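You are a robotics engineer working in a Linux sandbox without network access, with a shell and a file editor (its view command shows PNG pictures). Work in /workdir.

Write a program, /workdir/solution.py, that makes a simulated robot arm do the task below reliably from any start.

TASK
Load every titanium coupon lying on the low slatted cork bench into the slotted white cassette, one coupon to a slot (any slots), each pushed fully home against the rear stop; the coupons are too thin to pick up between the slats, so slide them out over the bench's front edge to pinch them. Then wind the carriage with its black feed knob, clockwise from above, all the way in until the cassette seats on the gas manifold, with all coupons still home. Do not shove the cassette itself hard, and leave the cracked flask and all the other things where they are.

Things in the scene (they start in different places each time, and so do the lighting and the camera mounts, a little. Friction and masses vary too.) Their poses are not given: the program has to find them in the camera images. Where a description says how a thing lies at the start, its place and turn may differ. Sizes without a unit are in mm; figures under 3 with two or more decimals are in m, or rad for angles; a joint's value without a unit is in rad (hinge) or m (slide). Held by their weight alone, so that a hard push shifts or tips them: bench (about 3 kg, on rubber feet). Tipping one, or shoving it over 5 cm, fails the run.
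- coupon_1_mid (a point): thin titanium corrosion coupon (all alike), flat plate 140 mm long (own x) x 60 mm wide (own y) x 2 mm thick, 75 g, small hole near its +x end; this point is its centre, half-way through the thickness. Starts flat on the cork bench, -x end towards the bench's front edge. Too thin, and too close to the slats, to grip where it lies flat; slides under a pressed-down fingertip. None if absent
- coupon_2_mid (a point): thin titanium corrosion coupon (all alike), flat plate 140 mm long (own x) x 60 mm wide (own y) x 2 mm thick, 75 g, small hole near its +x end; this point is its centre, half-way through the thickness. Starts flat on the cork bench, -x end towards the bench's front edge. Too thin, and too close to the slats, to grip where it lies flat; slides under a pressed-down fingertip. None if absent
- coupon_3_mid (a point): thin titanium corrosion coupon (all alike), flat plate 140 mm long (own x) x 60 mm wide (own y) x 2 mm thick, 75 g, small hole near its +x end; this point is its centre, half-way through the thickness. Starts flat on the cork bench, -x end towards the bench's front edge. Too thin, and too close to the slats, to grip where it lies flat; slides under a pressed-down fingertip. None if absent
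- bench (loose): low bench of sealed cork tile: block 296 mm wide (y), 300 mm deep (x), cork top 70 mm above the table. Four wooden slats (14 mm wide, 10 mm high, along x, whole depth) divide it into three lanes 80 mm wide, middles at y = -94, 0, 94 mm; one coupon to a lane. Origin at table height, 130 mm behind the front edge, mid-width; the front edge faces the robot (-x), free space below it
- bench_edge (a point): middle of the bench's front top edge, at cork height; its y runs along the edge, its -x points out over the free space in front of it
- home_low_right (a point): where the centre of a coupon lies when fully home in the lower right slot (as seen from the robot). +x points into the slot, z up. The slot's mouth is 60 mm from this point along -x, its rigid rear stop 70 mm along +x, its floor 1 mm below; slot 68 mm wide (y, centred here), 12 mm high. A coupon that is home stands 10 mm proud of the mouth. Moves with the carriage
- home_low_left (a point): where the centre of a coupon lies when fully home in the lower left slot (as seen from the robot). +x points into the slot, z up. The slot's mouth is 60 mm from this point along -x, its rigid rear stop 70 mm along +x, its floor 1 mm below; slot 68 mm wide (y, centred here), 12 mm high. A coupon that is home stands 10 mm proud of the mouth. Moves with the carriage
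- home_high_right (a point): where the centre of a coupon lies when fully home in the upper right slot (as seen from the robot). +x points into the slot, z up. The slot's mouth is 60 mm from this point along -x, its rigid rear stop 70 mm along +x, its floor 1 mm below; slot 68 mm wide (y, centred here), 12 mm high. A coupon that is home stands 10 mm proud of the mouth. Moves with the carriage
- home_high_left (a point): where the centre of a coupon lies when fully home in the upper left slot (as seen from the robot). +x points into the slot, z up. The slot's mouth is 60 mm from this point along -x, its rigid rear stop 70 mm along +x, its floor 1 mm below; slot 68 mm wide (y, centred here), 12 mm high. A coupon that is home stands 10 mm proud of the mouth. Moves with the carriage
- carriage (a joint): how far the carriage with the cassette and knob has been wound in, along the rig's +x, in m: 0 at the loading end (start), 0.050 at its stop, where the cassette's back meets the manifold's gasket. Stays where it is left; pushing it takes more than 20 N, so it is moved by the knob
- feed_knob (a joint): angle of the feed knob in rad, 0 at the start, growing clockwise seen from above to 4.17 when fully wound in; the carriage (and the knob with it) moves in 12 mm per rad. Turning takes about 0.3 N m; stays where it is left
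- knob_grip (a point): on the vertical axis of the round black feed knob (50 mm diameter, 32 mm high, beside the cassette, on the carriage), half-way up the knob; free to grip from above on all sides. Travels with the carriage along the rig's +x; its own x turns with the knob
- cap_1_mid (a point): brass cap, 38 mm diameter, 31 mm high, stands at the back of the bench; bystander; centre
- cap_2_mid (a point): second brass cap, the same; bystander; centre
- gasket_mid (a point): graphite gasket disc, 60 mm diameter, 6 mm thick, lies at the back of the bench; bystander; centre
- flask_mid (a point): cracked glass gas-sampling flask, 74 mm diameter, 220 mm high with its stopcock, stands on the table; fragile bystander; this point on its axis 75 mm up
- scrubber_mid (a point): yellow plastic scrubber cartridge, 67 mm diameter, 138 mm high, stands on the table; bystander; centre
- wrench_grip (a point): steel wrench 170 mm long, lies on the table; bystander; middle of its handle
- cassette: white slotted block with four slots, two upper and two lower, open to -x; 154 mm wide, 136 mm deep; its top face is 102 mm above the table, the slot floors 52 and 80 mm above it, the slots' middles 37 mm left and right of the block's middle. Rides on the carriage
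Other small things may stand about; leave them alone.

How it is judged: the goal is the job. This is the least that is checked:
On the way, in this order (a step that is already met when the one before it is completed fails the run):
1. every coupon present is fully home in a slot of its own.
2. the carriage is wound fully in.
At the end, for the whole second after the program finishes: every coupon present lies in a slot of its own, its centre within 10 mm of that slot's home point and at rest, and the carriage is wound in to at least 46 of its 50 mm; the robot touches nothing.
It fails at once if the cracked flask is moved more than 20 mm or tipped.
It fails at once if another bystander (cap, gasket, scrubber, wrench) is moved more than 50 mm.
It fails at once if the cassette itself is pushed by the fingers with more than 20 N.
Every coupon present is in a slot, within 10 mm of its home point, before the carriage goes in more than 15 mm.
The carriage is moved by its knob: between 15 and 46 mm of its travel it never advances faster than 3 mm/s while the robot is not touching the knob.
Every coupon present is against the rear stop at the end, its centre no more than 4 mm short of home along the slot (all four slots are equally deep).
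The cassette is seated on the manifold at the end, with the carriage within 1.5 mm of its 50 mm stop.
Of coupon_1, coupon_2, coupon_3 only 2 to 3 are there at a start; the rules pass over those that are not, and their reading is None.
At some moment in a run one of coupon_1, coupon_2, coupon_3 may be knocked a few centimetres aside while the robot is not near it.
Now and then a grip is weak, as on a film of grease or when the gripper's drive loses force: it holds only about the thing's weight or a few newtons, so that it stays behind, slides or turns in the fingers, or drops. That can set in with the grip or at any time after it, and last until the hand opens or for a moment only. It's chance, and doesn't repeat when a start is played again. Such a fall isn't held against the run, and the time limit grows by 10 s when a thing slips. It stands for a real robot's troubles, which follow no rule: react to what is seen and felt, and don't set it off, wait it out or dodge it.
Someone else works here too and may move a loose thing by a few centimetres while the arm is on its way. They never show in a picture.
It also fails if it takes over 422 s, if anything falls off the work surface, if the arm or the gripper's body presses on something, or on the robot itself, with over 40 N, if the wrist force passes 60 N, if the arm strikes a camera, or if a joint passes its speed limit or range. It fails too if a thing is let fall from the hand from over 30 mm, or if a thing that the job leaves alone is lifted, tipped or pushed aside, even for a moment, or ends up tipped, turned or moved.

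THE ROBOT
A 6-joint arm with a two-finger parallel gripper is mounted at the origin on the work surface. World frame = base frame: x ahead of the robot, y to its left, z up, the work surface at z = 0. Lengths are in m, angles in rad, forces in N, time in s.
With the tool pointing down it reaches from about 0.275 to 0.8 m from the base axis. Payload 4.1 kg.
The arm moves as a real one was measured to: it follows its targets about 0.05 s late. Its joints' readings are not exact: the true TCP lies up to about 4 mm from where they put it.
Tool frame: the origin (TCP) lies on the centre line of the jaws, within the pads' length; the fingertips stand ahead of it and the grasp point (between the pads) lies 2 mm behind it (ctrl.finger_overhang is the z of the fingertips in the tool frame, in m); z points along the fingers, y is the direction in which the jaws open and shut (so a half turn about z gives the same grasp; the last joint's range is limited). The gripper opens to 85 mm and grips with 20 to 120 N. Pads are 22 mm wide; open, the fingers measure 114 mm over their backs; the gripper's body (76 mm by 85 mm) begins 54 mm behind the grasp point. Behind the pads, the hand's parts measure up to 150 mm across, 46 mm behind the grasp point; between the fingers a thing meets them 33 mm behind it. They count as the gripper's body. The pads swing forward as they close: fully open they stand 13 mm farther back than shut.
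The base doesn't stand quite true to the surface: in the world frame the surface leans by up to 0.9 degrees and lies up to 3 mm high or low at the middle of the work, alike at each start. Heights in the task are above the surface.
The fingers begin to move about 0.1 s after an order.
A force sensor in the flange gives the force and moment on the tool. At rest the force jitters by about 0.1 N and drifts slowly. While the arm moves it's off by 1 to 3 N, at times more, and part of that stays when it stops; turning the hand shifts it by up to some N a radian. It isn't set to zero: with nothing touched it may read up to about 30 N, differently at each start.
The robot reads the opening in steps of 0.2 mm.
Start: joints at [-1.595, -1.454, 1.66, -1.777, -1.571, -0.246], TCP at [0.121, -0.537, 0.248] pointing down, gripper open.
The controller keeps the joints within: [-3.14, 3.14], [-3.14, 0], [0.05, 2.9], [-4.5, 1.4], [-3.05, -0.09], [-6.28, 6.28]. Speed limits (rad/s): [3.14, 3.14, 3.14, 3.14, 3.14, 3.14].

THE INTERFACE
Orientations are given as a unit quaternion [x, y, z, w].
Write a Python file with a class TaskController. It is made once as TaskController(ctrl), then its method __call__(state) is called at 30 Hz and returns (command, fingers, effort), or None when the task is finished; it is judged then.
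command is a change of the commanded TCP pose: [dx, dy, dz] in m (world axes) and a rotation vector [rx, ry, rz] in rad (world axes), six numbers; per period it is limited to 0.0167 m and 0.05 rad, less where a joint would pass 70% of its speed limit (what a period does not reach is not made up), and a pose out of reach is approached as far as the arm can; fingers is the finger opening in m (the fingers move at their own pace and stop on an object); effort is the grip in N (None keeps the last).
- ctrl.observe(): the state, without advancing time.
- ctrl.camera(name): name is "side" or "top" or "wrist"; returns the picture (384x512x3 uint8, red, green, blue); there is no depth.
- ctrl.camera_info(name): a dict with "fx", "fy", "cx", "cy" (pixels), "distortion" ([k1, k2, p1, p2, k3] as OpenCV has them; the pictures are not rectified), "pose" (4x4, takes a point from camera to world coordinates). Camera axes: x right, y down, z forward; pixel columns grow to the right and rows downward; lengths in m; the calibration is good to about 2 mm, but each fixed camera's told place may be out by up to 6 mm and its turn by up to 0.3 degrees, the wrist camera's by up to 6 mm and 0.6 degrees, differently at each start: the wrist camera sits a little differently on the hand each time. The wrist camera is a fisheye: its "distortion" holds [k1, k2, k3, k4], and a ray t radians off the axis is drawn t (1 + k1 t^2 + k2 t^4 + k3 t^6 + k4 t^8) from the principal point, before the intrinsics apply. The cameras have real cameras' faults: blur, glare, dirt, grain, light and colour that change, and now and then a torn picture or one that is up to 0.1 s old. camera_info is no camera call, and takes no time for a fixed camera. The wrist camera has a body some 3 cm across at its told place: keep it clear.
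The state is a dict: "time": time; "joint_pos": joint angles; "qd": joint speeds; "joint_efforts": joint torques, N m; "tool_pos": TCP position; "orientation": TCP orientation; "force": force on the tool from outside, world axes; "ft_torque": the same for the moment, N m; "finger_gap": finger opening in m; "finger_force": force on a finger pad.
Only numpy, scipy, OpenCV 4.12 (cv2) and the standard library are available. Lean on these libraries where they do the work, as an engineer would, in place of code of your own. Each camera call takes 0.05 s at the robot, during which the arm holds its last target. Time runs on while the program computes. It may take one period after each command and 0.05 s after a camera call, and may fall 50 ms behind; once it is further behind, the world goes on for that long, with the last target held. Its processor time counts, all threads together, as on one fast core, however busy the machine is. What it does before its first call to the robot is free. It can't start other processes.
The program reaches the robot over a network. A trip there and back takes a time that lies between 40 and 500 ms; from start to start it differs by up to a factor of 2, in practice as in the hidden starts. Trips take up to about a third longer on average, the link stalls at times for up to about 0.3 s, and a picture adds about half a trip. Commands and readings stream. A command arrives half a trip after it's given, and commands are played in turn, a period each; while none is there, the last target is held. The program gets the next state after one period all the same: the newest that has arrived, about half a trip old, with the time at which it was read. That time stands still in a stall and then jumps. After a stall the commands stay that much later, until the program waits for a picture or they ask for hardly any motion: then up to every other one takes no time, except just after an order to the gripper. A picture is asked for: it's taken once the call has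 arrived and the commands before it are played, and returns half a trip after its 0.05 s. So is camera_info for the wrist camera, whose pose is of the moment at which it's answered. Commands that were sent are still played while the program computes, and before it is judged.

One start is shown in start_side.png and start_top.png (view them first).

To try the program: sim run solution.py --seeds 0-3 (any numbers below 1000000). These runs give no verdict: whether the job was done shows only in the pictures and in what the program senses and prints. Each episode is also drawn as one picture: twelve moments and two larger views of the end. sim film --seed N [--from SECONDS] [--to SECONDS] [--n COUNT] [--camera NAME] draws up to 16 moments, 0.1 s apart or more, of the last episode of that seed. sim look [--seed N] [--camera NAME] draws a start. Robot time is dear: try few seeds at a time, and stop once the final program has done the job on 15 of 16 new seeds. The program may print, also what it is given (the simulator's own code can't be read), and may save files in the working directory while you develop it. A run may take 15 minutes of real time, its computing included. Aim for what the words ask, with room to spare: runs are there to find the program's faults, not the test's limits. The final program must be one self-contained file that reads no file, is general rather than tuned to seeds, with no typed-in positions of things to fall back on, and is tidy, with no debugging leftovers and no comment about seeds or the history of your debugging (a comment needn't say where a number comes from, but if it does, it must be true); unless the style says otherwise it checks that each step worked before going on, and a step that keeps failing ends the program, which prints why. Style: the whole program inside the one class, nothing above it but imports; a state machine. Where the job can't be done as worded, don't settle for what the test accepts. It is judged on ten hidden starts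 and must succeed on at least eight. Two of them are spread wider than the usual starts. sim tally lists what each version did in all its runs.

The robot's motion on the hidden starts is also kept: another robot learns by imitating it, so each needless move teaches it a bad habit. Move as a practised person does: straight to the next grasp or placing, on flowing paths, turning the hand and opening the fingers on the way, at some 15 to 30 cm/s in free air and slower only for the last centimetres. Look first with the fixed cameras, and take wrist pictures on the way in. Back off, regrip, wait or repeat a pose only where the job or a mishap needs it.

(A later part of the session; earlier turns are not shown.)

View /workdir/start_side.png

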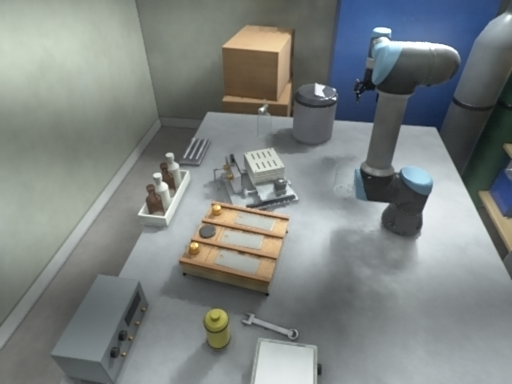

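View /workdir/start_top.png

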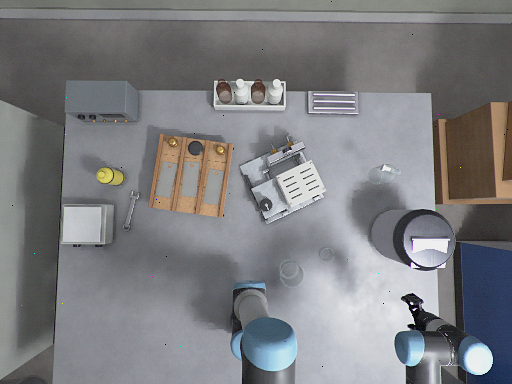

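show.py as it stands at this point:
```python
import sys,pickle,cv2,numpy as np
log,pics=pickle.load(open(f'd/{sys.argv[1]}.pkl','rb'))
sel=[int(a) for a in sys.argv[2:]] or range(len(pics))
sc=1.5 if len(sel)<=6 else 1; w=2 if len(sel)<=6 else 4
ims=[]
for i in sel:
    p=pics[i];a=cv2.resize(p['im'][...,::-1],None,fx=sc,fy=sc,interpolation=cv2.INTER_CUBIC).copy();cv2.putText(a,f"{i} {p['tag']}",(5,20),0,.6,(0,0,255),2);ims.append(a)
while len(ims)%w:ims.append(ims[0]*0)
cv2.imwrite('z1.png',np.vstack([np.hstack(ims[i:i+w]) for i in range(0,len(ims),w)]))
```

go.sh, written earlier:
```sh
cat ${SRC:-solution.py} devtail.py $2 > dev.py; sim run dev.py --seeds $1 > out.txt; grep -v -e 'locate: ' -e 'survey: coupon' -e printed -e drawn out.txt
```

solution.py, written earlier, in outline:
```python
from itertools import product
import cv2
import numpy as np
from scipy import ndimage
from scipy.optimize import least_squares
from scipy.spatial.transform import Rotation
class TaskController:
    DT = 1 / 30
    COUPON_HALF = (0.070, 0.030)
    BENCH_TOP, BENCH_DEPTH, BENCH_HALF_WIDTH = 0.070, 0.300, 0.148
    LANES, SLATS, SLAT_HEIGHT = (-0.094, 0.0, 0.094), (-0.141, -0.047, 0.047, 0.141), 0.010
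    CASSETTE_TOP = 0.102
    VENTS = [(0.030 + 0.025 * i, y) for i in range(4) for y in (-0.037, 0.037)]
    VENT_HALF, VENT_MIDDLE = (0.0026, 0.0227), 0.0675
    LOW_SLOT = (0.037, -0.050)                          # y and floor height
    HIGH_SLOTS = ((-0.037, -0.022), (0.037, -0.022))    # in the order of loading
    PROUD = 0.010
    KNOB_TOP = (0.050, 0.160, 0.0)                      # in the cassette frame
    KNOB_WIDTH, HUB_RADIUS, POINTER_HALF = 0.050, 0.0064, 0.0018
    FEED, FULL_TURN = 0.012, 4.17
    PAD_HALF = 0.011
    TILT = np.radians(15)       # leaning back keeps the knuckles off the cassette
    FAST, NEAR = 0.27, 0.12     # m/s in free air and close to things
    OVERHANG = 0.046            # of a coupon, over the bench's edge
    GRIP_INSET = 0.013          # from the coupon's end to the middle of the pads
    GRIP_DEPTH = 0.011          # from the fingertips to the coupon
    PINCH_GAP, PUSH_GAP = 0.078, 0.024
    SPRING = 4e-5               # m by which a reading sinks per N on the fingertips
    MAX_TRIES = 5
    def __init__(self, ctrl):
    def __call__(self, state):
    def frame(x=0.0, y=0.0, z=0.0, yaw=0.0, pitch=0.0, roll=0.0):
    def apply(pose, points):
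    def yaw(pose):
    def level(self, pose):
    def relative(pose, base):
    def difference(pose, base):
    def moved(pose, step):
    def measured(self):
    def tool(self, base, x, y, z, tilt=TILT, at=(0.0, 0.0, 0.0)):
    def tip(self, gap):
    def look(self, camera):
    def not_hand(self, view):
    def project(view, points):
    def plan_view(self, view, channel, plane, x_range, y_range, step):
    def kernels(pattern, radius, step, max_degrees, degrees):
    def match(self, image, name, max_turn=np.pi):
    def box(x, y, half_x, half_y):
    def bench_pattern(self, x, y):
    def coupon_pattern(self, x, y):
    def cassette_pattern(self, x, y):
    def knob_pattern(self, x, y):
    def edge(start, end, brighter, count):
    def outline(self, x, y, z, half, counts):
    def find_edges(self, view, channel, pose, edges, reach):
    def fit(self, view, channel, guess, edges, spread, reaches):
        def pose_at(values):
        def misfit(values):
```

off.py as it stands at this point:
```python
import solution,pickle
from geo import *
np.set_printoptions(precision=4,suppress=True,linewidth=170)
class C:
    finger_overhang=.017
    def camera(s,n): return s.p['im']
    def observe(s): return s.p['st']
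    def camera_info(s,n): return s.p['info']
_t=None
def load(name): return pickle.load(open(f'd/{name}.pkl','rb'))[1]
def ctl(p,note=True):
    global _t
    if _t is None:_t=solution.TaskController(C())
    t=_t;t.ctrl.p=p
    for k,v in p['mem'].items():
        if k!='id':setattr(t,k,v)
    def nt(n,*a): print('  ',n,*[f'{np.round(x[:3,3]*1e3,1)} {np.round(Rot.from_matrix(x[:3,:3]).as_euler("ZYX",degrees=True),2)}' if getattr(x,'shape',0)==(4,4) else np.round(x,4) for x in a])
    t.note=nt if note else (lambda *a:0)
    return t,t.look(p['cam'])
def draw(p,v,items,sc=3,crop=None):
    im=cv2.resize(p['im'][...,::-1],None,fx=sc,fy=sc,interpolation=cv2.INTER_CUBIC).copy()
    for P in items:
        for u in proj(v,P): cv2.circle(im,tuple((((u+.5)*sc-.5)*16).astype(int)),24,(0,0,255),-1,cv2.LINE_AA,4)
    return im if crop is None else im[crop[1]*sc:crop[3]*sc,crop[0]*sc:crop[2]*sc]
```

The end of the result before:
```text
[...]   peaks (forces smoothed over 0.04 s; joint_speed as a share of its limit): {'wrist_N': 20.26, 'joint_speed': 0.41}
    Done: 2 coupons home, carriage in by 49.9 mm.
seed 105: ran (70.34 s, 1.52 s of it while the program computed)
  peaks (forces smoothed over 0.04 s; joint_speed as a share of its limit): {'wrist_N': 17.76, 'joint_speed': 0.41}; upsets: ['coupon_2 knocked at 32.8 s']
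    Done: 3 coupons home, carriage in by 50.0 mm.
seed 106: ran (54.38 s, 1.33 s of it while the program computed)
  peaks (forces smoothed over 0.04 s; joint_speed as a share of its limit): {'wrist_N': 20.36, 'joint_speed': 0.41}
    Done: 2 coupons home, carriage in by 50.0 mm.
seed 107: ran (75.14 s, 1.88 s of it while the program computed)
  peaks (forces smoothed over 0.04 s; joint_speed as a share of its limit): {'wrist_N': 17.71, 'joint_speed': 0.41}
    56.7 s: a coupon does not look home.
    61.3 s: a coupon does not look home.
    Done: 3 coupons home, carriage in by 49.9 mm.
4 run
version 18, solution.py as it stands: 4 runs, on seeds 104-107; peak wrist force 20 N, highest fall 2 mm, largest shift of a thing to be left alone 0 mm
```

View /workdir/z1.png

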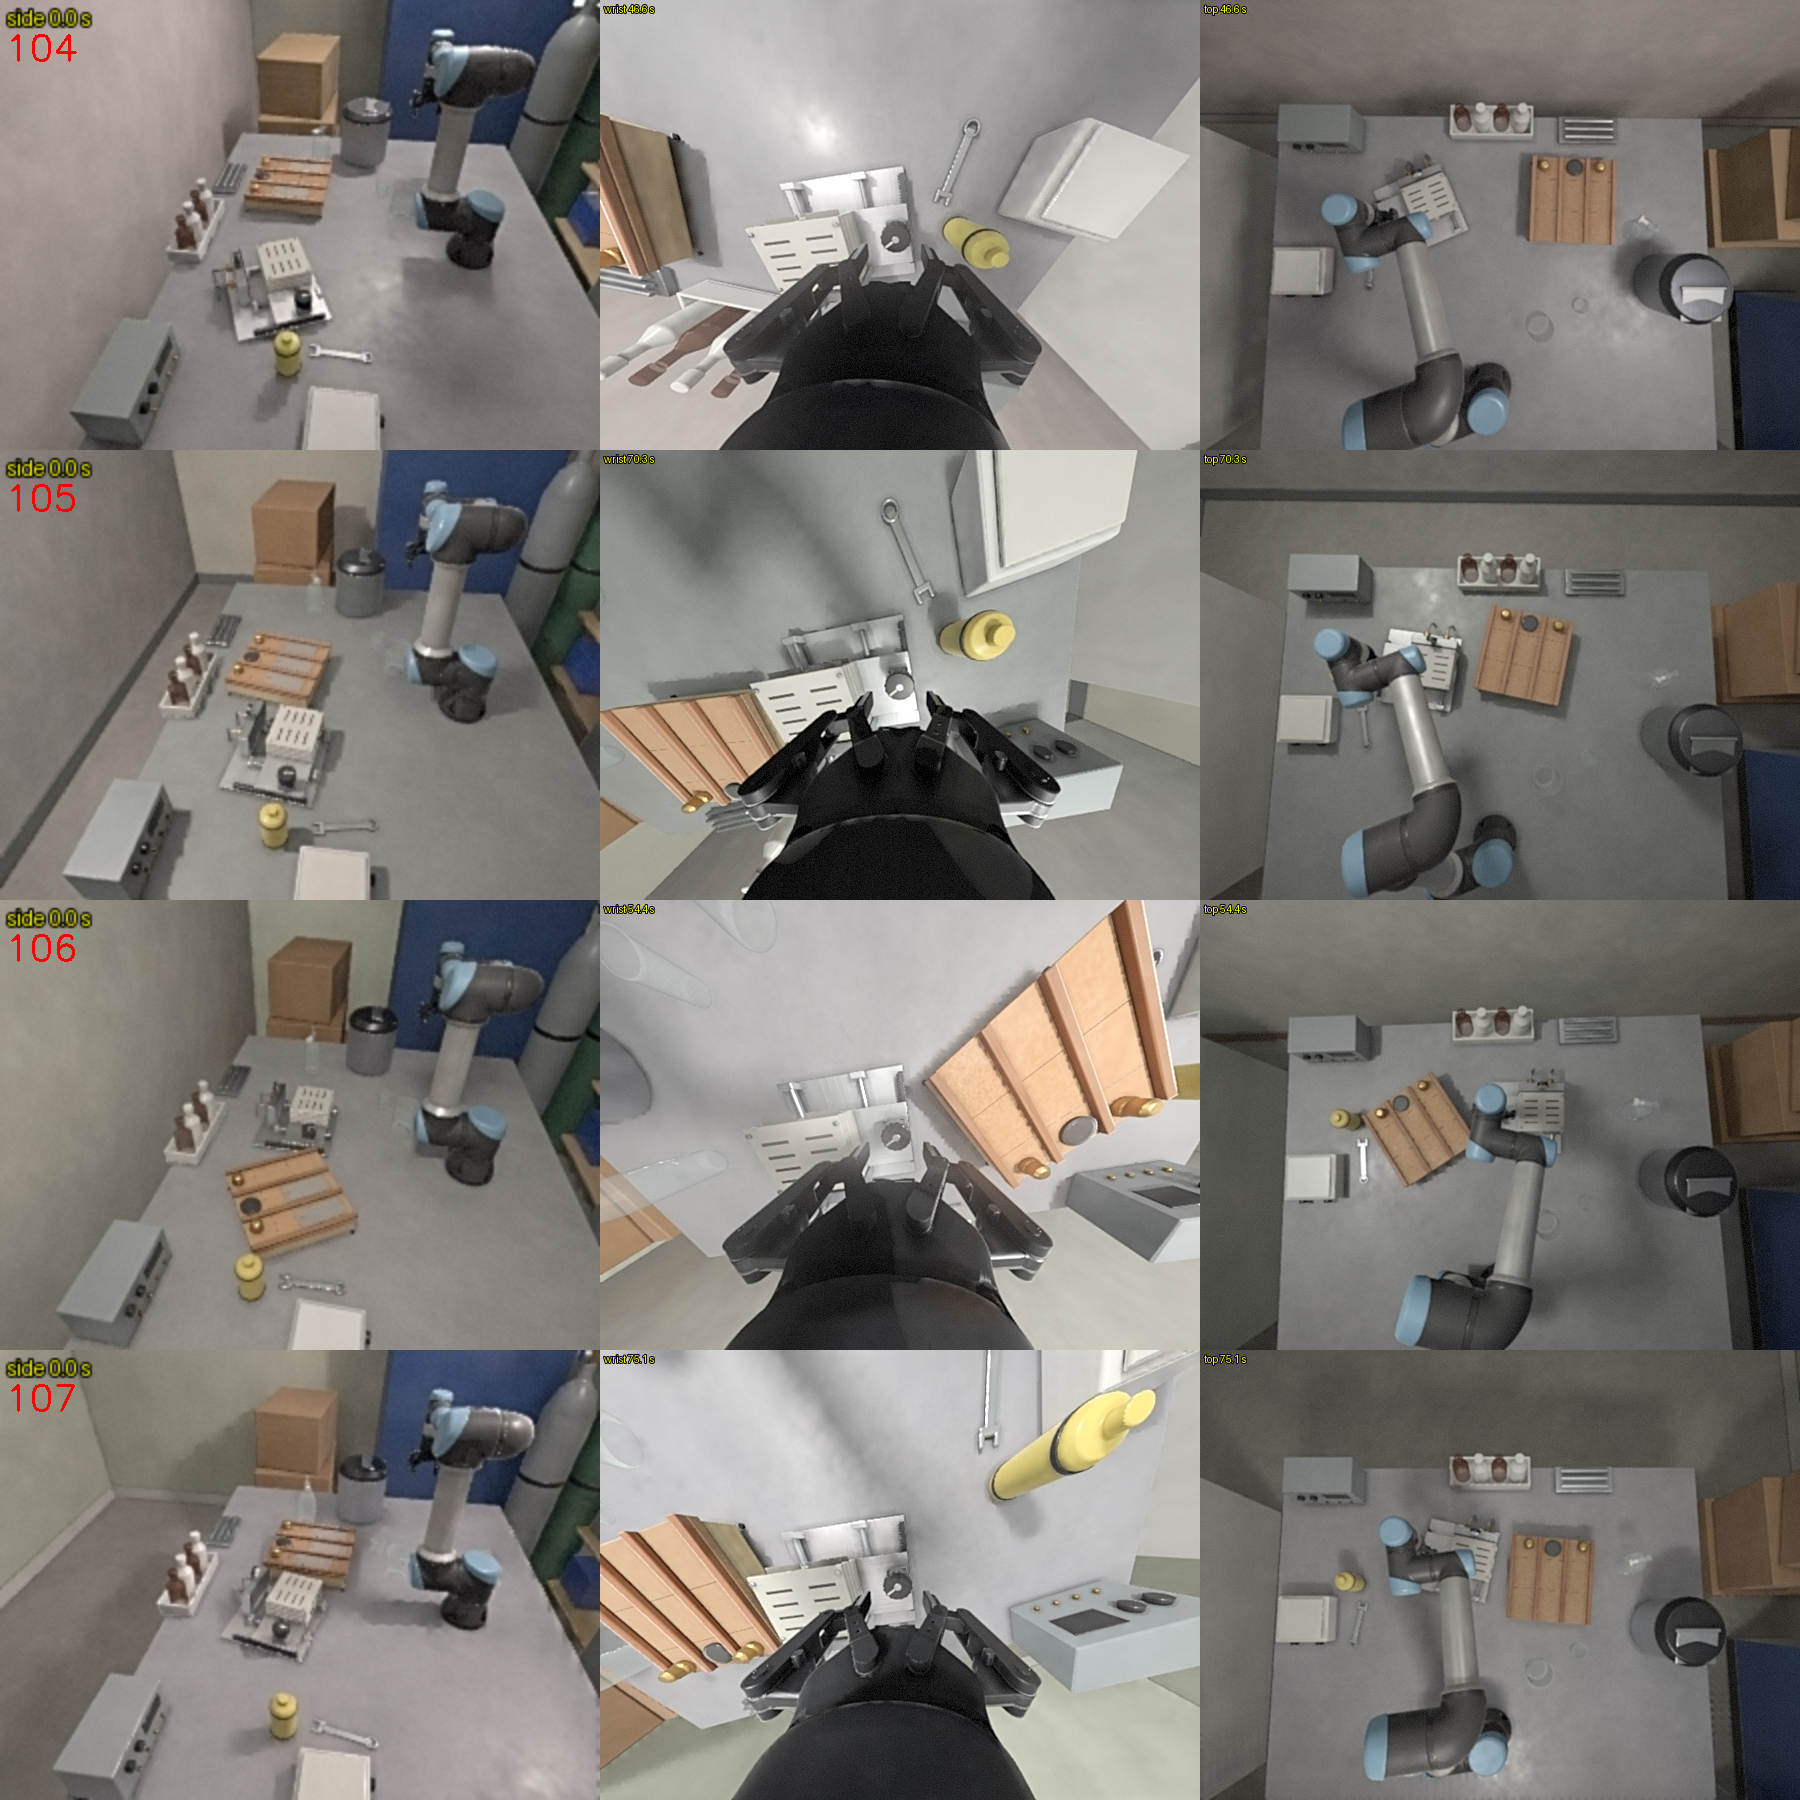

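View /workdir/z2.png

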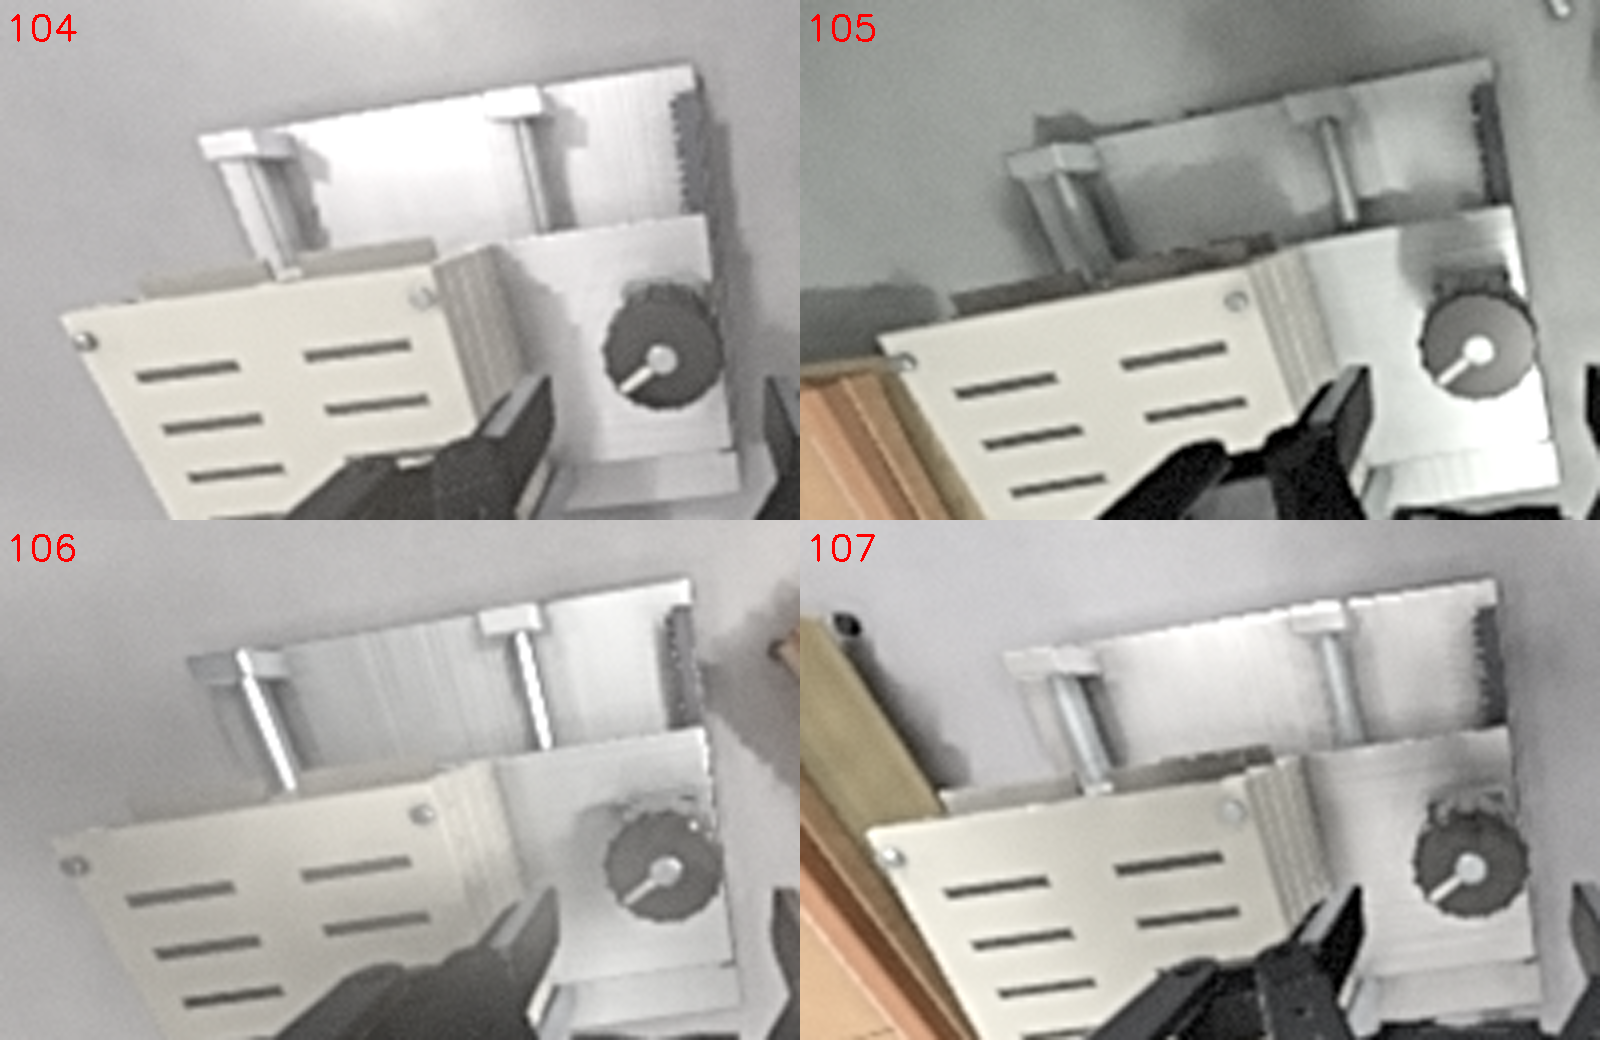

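```bash
cd /workdir && SRC=noted.py sh go.sh 107 | grep -e id -e home -e cassette -e stop; cat t4.py
```

```text
    id 091742_11237
      0.3 survey: cassette [495.6  84.9 102. ] [-12.51   0.     0.  ] 0.2404 1.0000
      7.3 slide: touch -0.0033 3.7205
      14.2 aim: cassette [497.5  91.4 100.1] [-12.36  -0.13   0.39] 0.2214 1.0000
      20.9 push: stop -0.0099 4.3620
      25.3 slide: touch 0.0001 4.2192
      31.4 aim: cassette [497.   90.9 100.3] [-12.28  -0.22   0.48] 0.2779 1.0000
      38.3 push: stop -0.0100 4.1392
      42.4 slide: touch 0.0004 3.0377
      57.4 aim: cassette [497.7  91.3 100.3] [-12.27  -0.25   0.5 ] 0.2537 1.0000
      64.3 push: stop -0.0100 4.4215
      65.6 inspect: cassette [497.7  90.4  99.5] [-12.23  -0.16   0.56] 0.2704 1.0000
      65.6 inspect: home (0.037, -0.05) 0.0220 0.0227 0.0319 True
    65.6 s: a coupon does not look home.
      68.5 push: stop -0.0100 5.1073
      69.8 inspect: cassette [497.7  90.4  99.6] [-12.22  -0.17   0.59] 0.2826 1.0000
      69.8 inspect: home (-0.037, -0.022) 0.0100 0.0246 0.0185 True
      69.8 inspect: home (0.037, -0.022) 0.0200 0.0212 0.0269 True
    69.8 s: a coupon does not look home.
      72.7 push: stop -0.0100 3.5875
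      73.9 inspect: cassette [497.7  90.4  99.6] [-12.21  -0.16   0.62] 0.2830 1.0000
      73.9 inspect: home (-0.037, -0.022) 0.0090 0.0233 0.0167 True
      81.9 verify: cassette [546.4  78.6  99.8] [-12.33   0.28   0.17] 0.1789 1.0000
      81.9 verify: home (-0.037, -0.022) 0.0095 0.0327 0.0063 True
    Done: 3 coupons home, carriage in by 49.9 mm.
from off import *
import sys
rows=[]
for n in sys.argv[1:]:
    r=[]
    for tag,dx in(('inspect',0),('verify',.05)):
        p=[p for p in load(n) if p['tag'].startswith(tag)][-1];t,v=ctl(p,False)
        t.find_cassette(v)
        a=np.dstack([cv2.flip(t.plan_view(dict(v,c=p['im'][...,c].astype('f4')),'c',t.cassette@t.frame(0,0,-.02),(-.06,.012),(-.085,.095),.0004)[0],-1) for c in(2,1,0)])
        w=(a[...,2]-a[...,0])/(a[...,2]+a[...,0]+10);w=np.dstack([np.clip(90+(w-np.median(w))*2000,0,255)]*3)
        a=cv2.normalize(a,None,0,255,cv2.NORM_MINMAX);a[55,::12]=(0,0,255);w[55,::12]=(0,0,255);r+=[a,w]
    rows.append(np.hstack(r))
cv2.imwrite('z1.png',np.vstack(rows).astype('u1'))
```

```bash
cd /workdir && sed -i 's/^import solution,pickle/import noted as solution,pickle/' off.py && python3 t4.py 091742_11237 083658_8235 084614_8235 084928_25262 084928_22798; python3 show.py 091742_11237 12 14 >/dev/null 2>&1; python3 t4.py 091742_11237 083658_8235 084614_8235 084928_25262 084928_22798; python3 - <<'E'
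from off import *
P=load('091742_11237');print([p['tag'] for p in P])
p=[p for p in P if p['tag'].startswith('insp')][0]
cv2.imwrite('z2.png',cv2.resize(p['im'][60:260,130:400,::-1],None,fx=5,fy=5,interpolation=cv2.INTER_CUBIC))
E
```

View /workdir/z1.png

View /workdir/z2.png

```text
['survey 0.3', 'survey 1.8', 'locate 4.5', 'locate 10.1', 'aim 14.2', 'locate 23.2', 'locate 28.3', 'aim 31.4', 'locate 40.6', 'locate 44.9', 'slipped 47.2', 'locate 49.3', 'slipped 51.4', 'locate 52.9', 'aim 57.4', 'inspect 65.6', 'inspect 69.8', 'inspect 73.9', 'verify 81.9']
```

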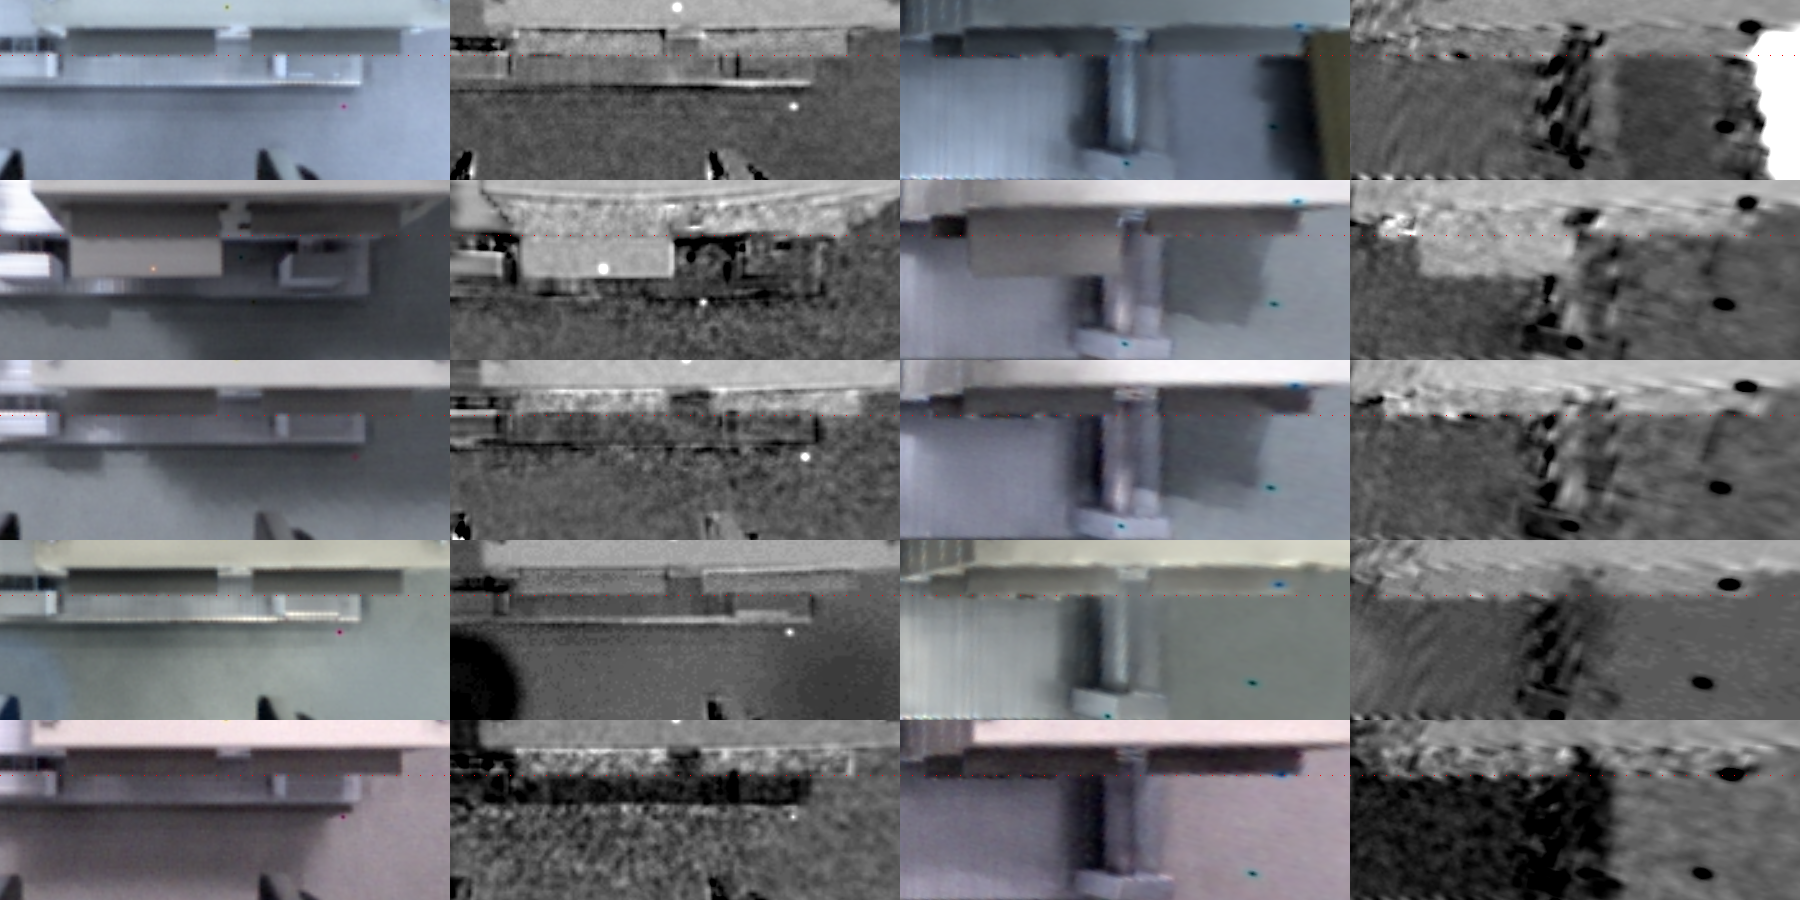

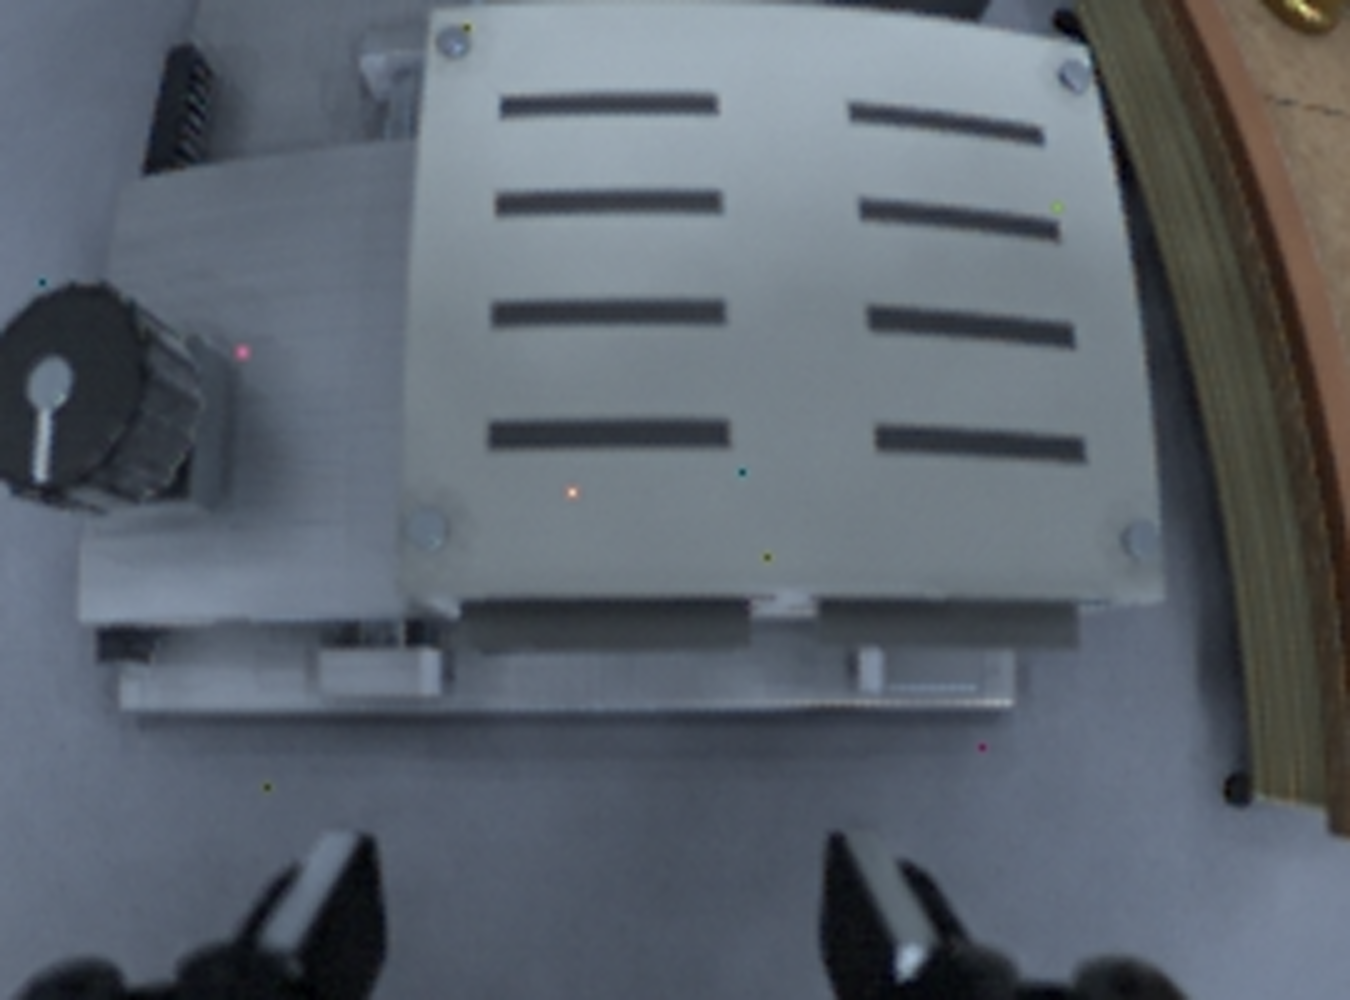

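```bash
cd /workdir && cat > t9.py <<'E'
from off import *
import glob,os
np.set_printoptions(precision=0,suppress=True,linewidth=220)
for f in sorted(glob.glob('d/0*.pkl'),key=os.path.getmtime)[5:]:
    n=f[2:-4]
    for p in load(n):
        if p['tag'].split()[0] in('inspect','verify'):
            t,v=ctl(p,False)
            if p['tag'][0]=='v':
                if 'pushed_again' not in p['mem']:t.turned=0
                t.find_knob(v)
            if not t.find_cassette(v):continue
            for sl in t.loaded:
                L=[];t.note=lambda *a:L.append(a);ok=t.seen_home(v,sl)
                y,floor=sl
                m,c,x,_=t.plan_view(v,'metal',t.cassette@t.frame(0,y,floor+.002),(-.046,0),(-.024,.024),.001)
                w=np.median(m[...,1]/(4*m[...,0]+10),axis=1)[::-1]*1e3
                a=L[-1]
                if not ok or a[4]>.6*a[3] or a[3]<.012: print(n,p['tag'][:4],f'{y*1e3:3.0f},{floor*1e3:.0f}','ok ' if ok else 'OUT',f'{a[2]*1e3:4.1f} {a[3]*1e3:3.0f} {a[4]*1e3:3.0f}',int(a[5]),(w[2::2]-np.median(w[3:8])).round().astype(int))
E
python3 t9.py
```

```text
083356_705 veri -37,-22 OUT 16.5 -13  15 1 [  0   0   0   0  -5 -27 -46 -49 -49 -49 -48 -49 -49 -49 -49 -50 -50 -49 -49 -49 -49 -49]
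083658_34168 insp  37,-22 ok  13.5  17  18 0 [  3   0  -2   8   6   6 -24 -18 -14  -9 -14  -2  -4   0   4   2   2 -14 -18 -10  -8  -9]
083658_8235 insp  37,-50 OUT 22.0  -2  54 0 [ -8  -1   0   1   1   2   2   2   2   5 -52 -55 -46 -53 -55 -45 -49 -48 -48 -44 -44 -43]
083658_8235 insp  37,-22 OUT 29.0   3  54 1 [ -3   0   0  -3  -6   2   0   2   2   1   1   4 -14 -59 -47 -53 -54 -48 -52 -50 -45 -46]
083658_8235 veri  37,-50 OUT 28.0   5  42 0 [ -1  -1   1  -5  -1  -4  -5  -6  -7  -4  -4  -6 -24 -42 -47 -49 -49 -48 -49 -49 -47 -47]
083658_8235 veri  37,-22 OUT 26.0  -1  46 0 [  0  -1   2  -1   1   2   0  -3  -3  -3  -3  -9 -30 -46 -50 -50 -50 -49 -50 -51 -53 -57]
083658_8984 insp  37,-50 ok  11.0  26  23 0 [ -1   1  -1   1 -14 -23 -26 -23 -22 -26 -21 -23 -23  -5 -30 -48 -39 -39 -40 -37 -37 -36]
083658_8984 insp  37,-22 OUT 18.0   9  26 1 [  0   0   0  -4 -11  -8  -9 -15 -32 -36 -33 -33 -33 -32 -32 -21 -39 -56 -47 -50 -48 -46]
083947_14803 insp  37,-50 OUT 17.0   2  32 0 [  0  -1   1  -2  -1  -2 -13 -33 -33 -36 -38 -37 -35 -52 -60 -45 -51 -48 -48 -48 -47 -46]
083947_14803 insp -37,-22 OUT 31.0  -3  47 0 [ -2  -1   1   1   2   3   3   3   4   4   4   4   3  -2 -27 -38 -46 -43 -42 -44 -42 -42]
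083947_14803 insp  37,-22 OUT 23.0   1  34 0 [ -1   0   0   0   0   0   0  -1  -1 -13 -32 -35 -38 -38 -35 -50 -57 -47 -50 -47 -48 -48]
083947_14803 veri  37,-50 OUT 16.5   4  31 0 [  1   0  -1   0  -1  -3  -8 -24 -31 -33 -33 -32 -32 -32 -31 -27 -24 -23 -21 -20 -19 -18]
083947_14803 veri -37,-22 OUT 29.5  -1  45 0 [ -1   0   0   0   1   1   0   0   2   2   0   1  -1 -13 -35 -46 -47 -47 -46 -47 -46 -45]
083947_14803 veri  37,-22 OUT 18.0   5  49 0 [  0   0   0  -4 -10  -4  -8 -21 -32 -34 -34 -33 -33 -33 -32 -31 -30 -25 -26 -24 -22 -25]
084113_50312 insp  37,-50 OUT 35.5  -0  36 0 [  4   0   0   2   1   2   0   0   1   0   0  -1  -1  -1  -1  -2 -18 -34 -38 -38 -38 -37]
084113_50312 insp -37,-22 OUT 15.5   3  44 0 [  1   0   0   0  -1  -1 -11 -34 -46 -45 -46 -47 -47 -59 -52 -61 -49 -41 -44 -44 -43 -44]
084113_50312 insp  37,-22 OUT 38.5   1  36 0 [  1   0   0   3   0  -2   0  -1   0  -1   0  -1  -1  -3  -2  -2  -2  -6 -29 -38 -39 -40]
084113_50312 veri  37,-50 OUT 33.5   1  50 0 [  0   0   0  -1   0  -1  -2  -2  -2  -2  -1  -1  -2  -1  -3  -9 -31 -45 -50 -47 -46 -44]
084113_50312 veri -37,-22 OUT 15.5   5  38 0 [  2   0   0   0   0  -1 -14 -32 -38 -39 -39 -40 -40 -38 -38 -38 -37 -37 -37 -38 -37 -38]
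084113_50312 veri  37,-22 OUT 33.5   2  62 0 [  0   0   0  -3  -1  -1  -2  -1  -2  -2  -2  -2  -3  -2  -5 -27 -41 -41 -42 -45 -48 -49]
084614_32368 veri  37,-22 ok  10.0  32  25 1 [ -8   0   2 -10 -19 -25 -31 -32 -36 -37 -34 -34 -34 -35 -36 -40 -42 -44 -31 -28 -31 -39]
084614_21424 insp  37,-22 ok  21.5   4  11 1 [ -7   0   4 -30   3  -4  -4  -4  -6  -5 -16 -15 -17 -14 -17 -11  -8  -7  -5  -4  -3  -5]
084614_8235 insp  37,-50 ok   6.5  35  22 1 [  7   0   2 -18 -34 -32 -34 -34 -38 -45 -67 -51 -39 -33 -39 -39 -32 -35 -33 -33 -34 -35]
084614_8235 insp -37,-22 OUT 38.0  -1  46 1 [ -5   1   0   8  -1  -2   4   2   5   4   3   2   4   5   4   3   3 -21 -31 -43 -47 -47]
084928_25262 insp  37,-50 ok   9.5  21  15 1 [ -7  -1   0  -3 -21 -20 -20 -19 -16   5 -24 -31 -23 -18 -21 -17 -16 -15 -15 -14 -14 -14]
084928_22798 insp  37,-50 OUT 32.0  -6  13 0 [ -6   1   0  -3   9   8   3   4   5   0   1  -4  -8 -11  -9 -15 -21 -20 -17 -23 -21 -20]
084928_22798 insp  37,-22 OUT 28.5  -5  13 0 [  0  -4   6  -6   7  10   2   4   3   2  -2  -7 -11  -9 -18 -19 -16 -19 -20 -18 -18 -20]
084928_22798 veri -37,-22 ok   7.5  11   6 1 [ -7   1  -1 -18 -12  -8 -12 -13 -12 -12  -9 -12 -12 -10 -11 -11  -9 -10 -10 -12 -15 -16]
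090538_15450 insp  37,-50 ok   9.5  28  17 1 [  1   2  -2  -2 -24 -30 -28 -26 -24 -36 -18 -10 -18 -25 -27 -32 -35 -33 -34 -32 -32 -31]
090538_15450 insp  37,-22 ok  10.5  29  17 1 [ -1   1  -2  -2 -22 -30 -29 -28 -31 -33  -9 -18 -26 -28 -35 -36 -34 -33 -33 -32 -31 -32]
091742_11237 insp  37,-50 OUT 22.0  23  32 1 [  1   3  -1 -10 -24 -21 -22 -21 -21 -22 -41 -56 -47 -36 -38 -41 -35 -37 -36 -34 -36 -35]
091742_11237 insp  37,-22 OUT 21.5  24  30 1 [ -4   0   2  -5 -22 -23 -22 -21 -21 -26 -64 -54 -36 -39 -42 -37 -38 -35 -36 -36 -37 -37]
091742_11237 insp -37,-22 ok  10.0  25  19 1 [  0   1  -2  -5 -11 -23 -22 -29 -26  18 -34 -51 -34 -33 -35 -34 -34 -33 -34 -36 -36 -35]
091742_11237 insp  37,-22 OUT 20.0  21  27 1 [ -8  -1   0  -3 -21 -20 -20 -21 -20 -28 -54 -53 -36 -40 -40 -35 -37 -35 -36 -37 -36 -35]
091742_11237 insp  37,-50 OUT 22.0  20  29 1 [ -1   0   1 -10 -23 -19 -20 -21 -21 -23 -41 -52 -47 -38 -40 -41 -36 -36 -36 -36 -36 -37]
091742_11237 insp -37,-22 ok   9.0  23  17 1 [ -1   1  -5  -9 -14 -25 -29 -32 -31  21 -35 -53 -35 -34 -37 -35 -35 -37 -36 -35 -36 -37]
091742_11237 insp  37,-50 OUT 20.0  22  31 1 [  0   3   0  -8 -22 -21 -21 -19 -19 -21 -45 -54 -47 -39 -42 -40 -36 -39 -36 -37 -37 -36]
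091742_11237 insp  37,-22 OUT 20.0  20  30 1 [ -6   0   0  -3 -20 -21 -21 -20 -19 -27 -58 -53 -39 -43 -41 -36 -40 -36 -37 -36 -36 -39]
091742_11237 veri  37,-50 ok   8.5  16  16 1 [  1   1  -1  -9 -13 -19 -17 -16 -16 -18 -20 -20 -20 -19 -18 -17 -16 -17 -18 -18 -18 -18]
091742_11237 veri  37,-22 ok  14.5  22  26 1 [ -3   1   0  -1  -3 -19 -21 -20 -20 -18 -19 -21 -22 -23 -21 -18 -19 -19 -18 -20 -22 -22]
```

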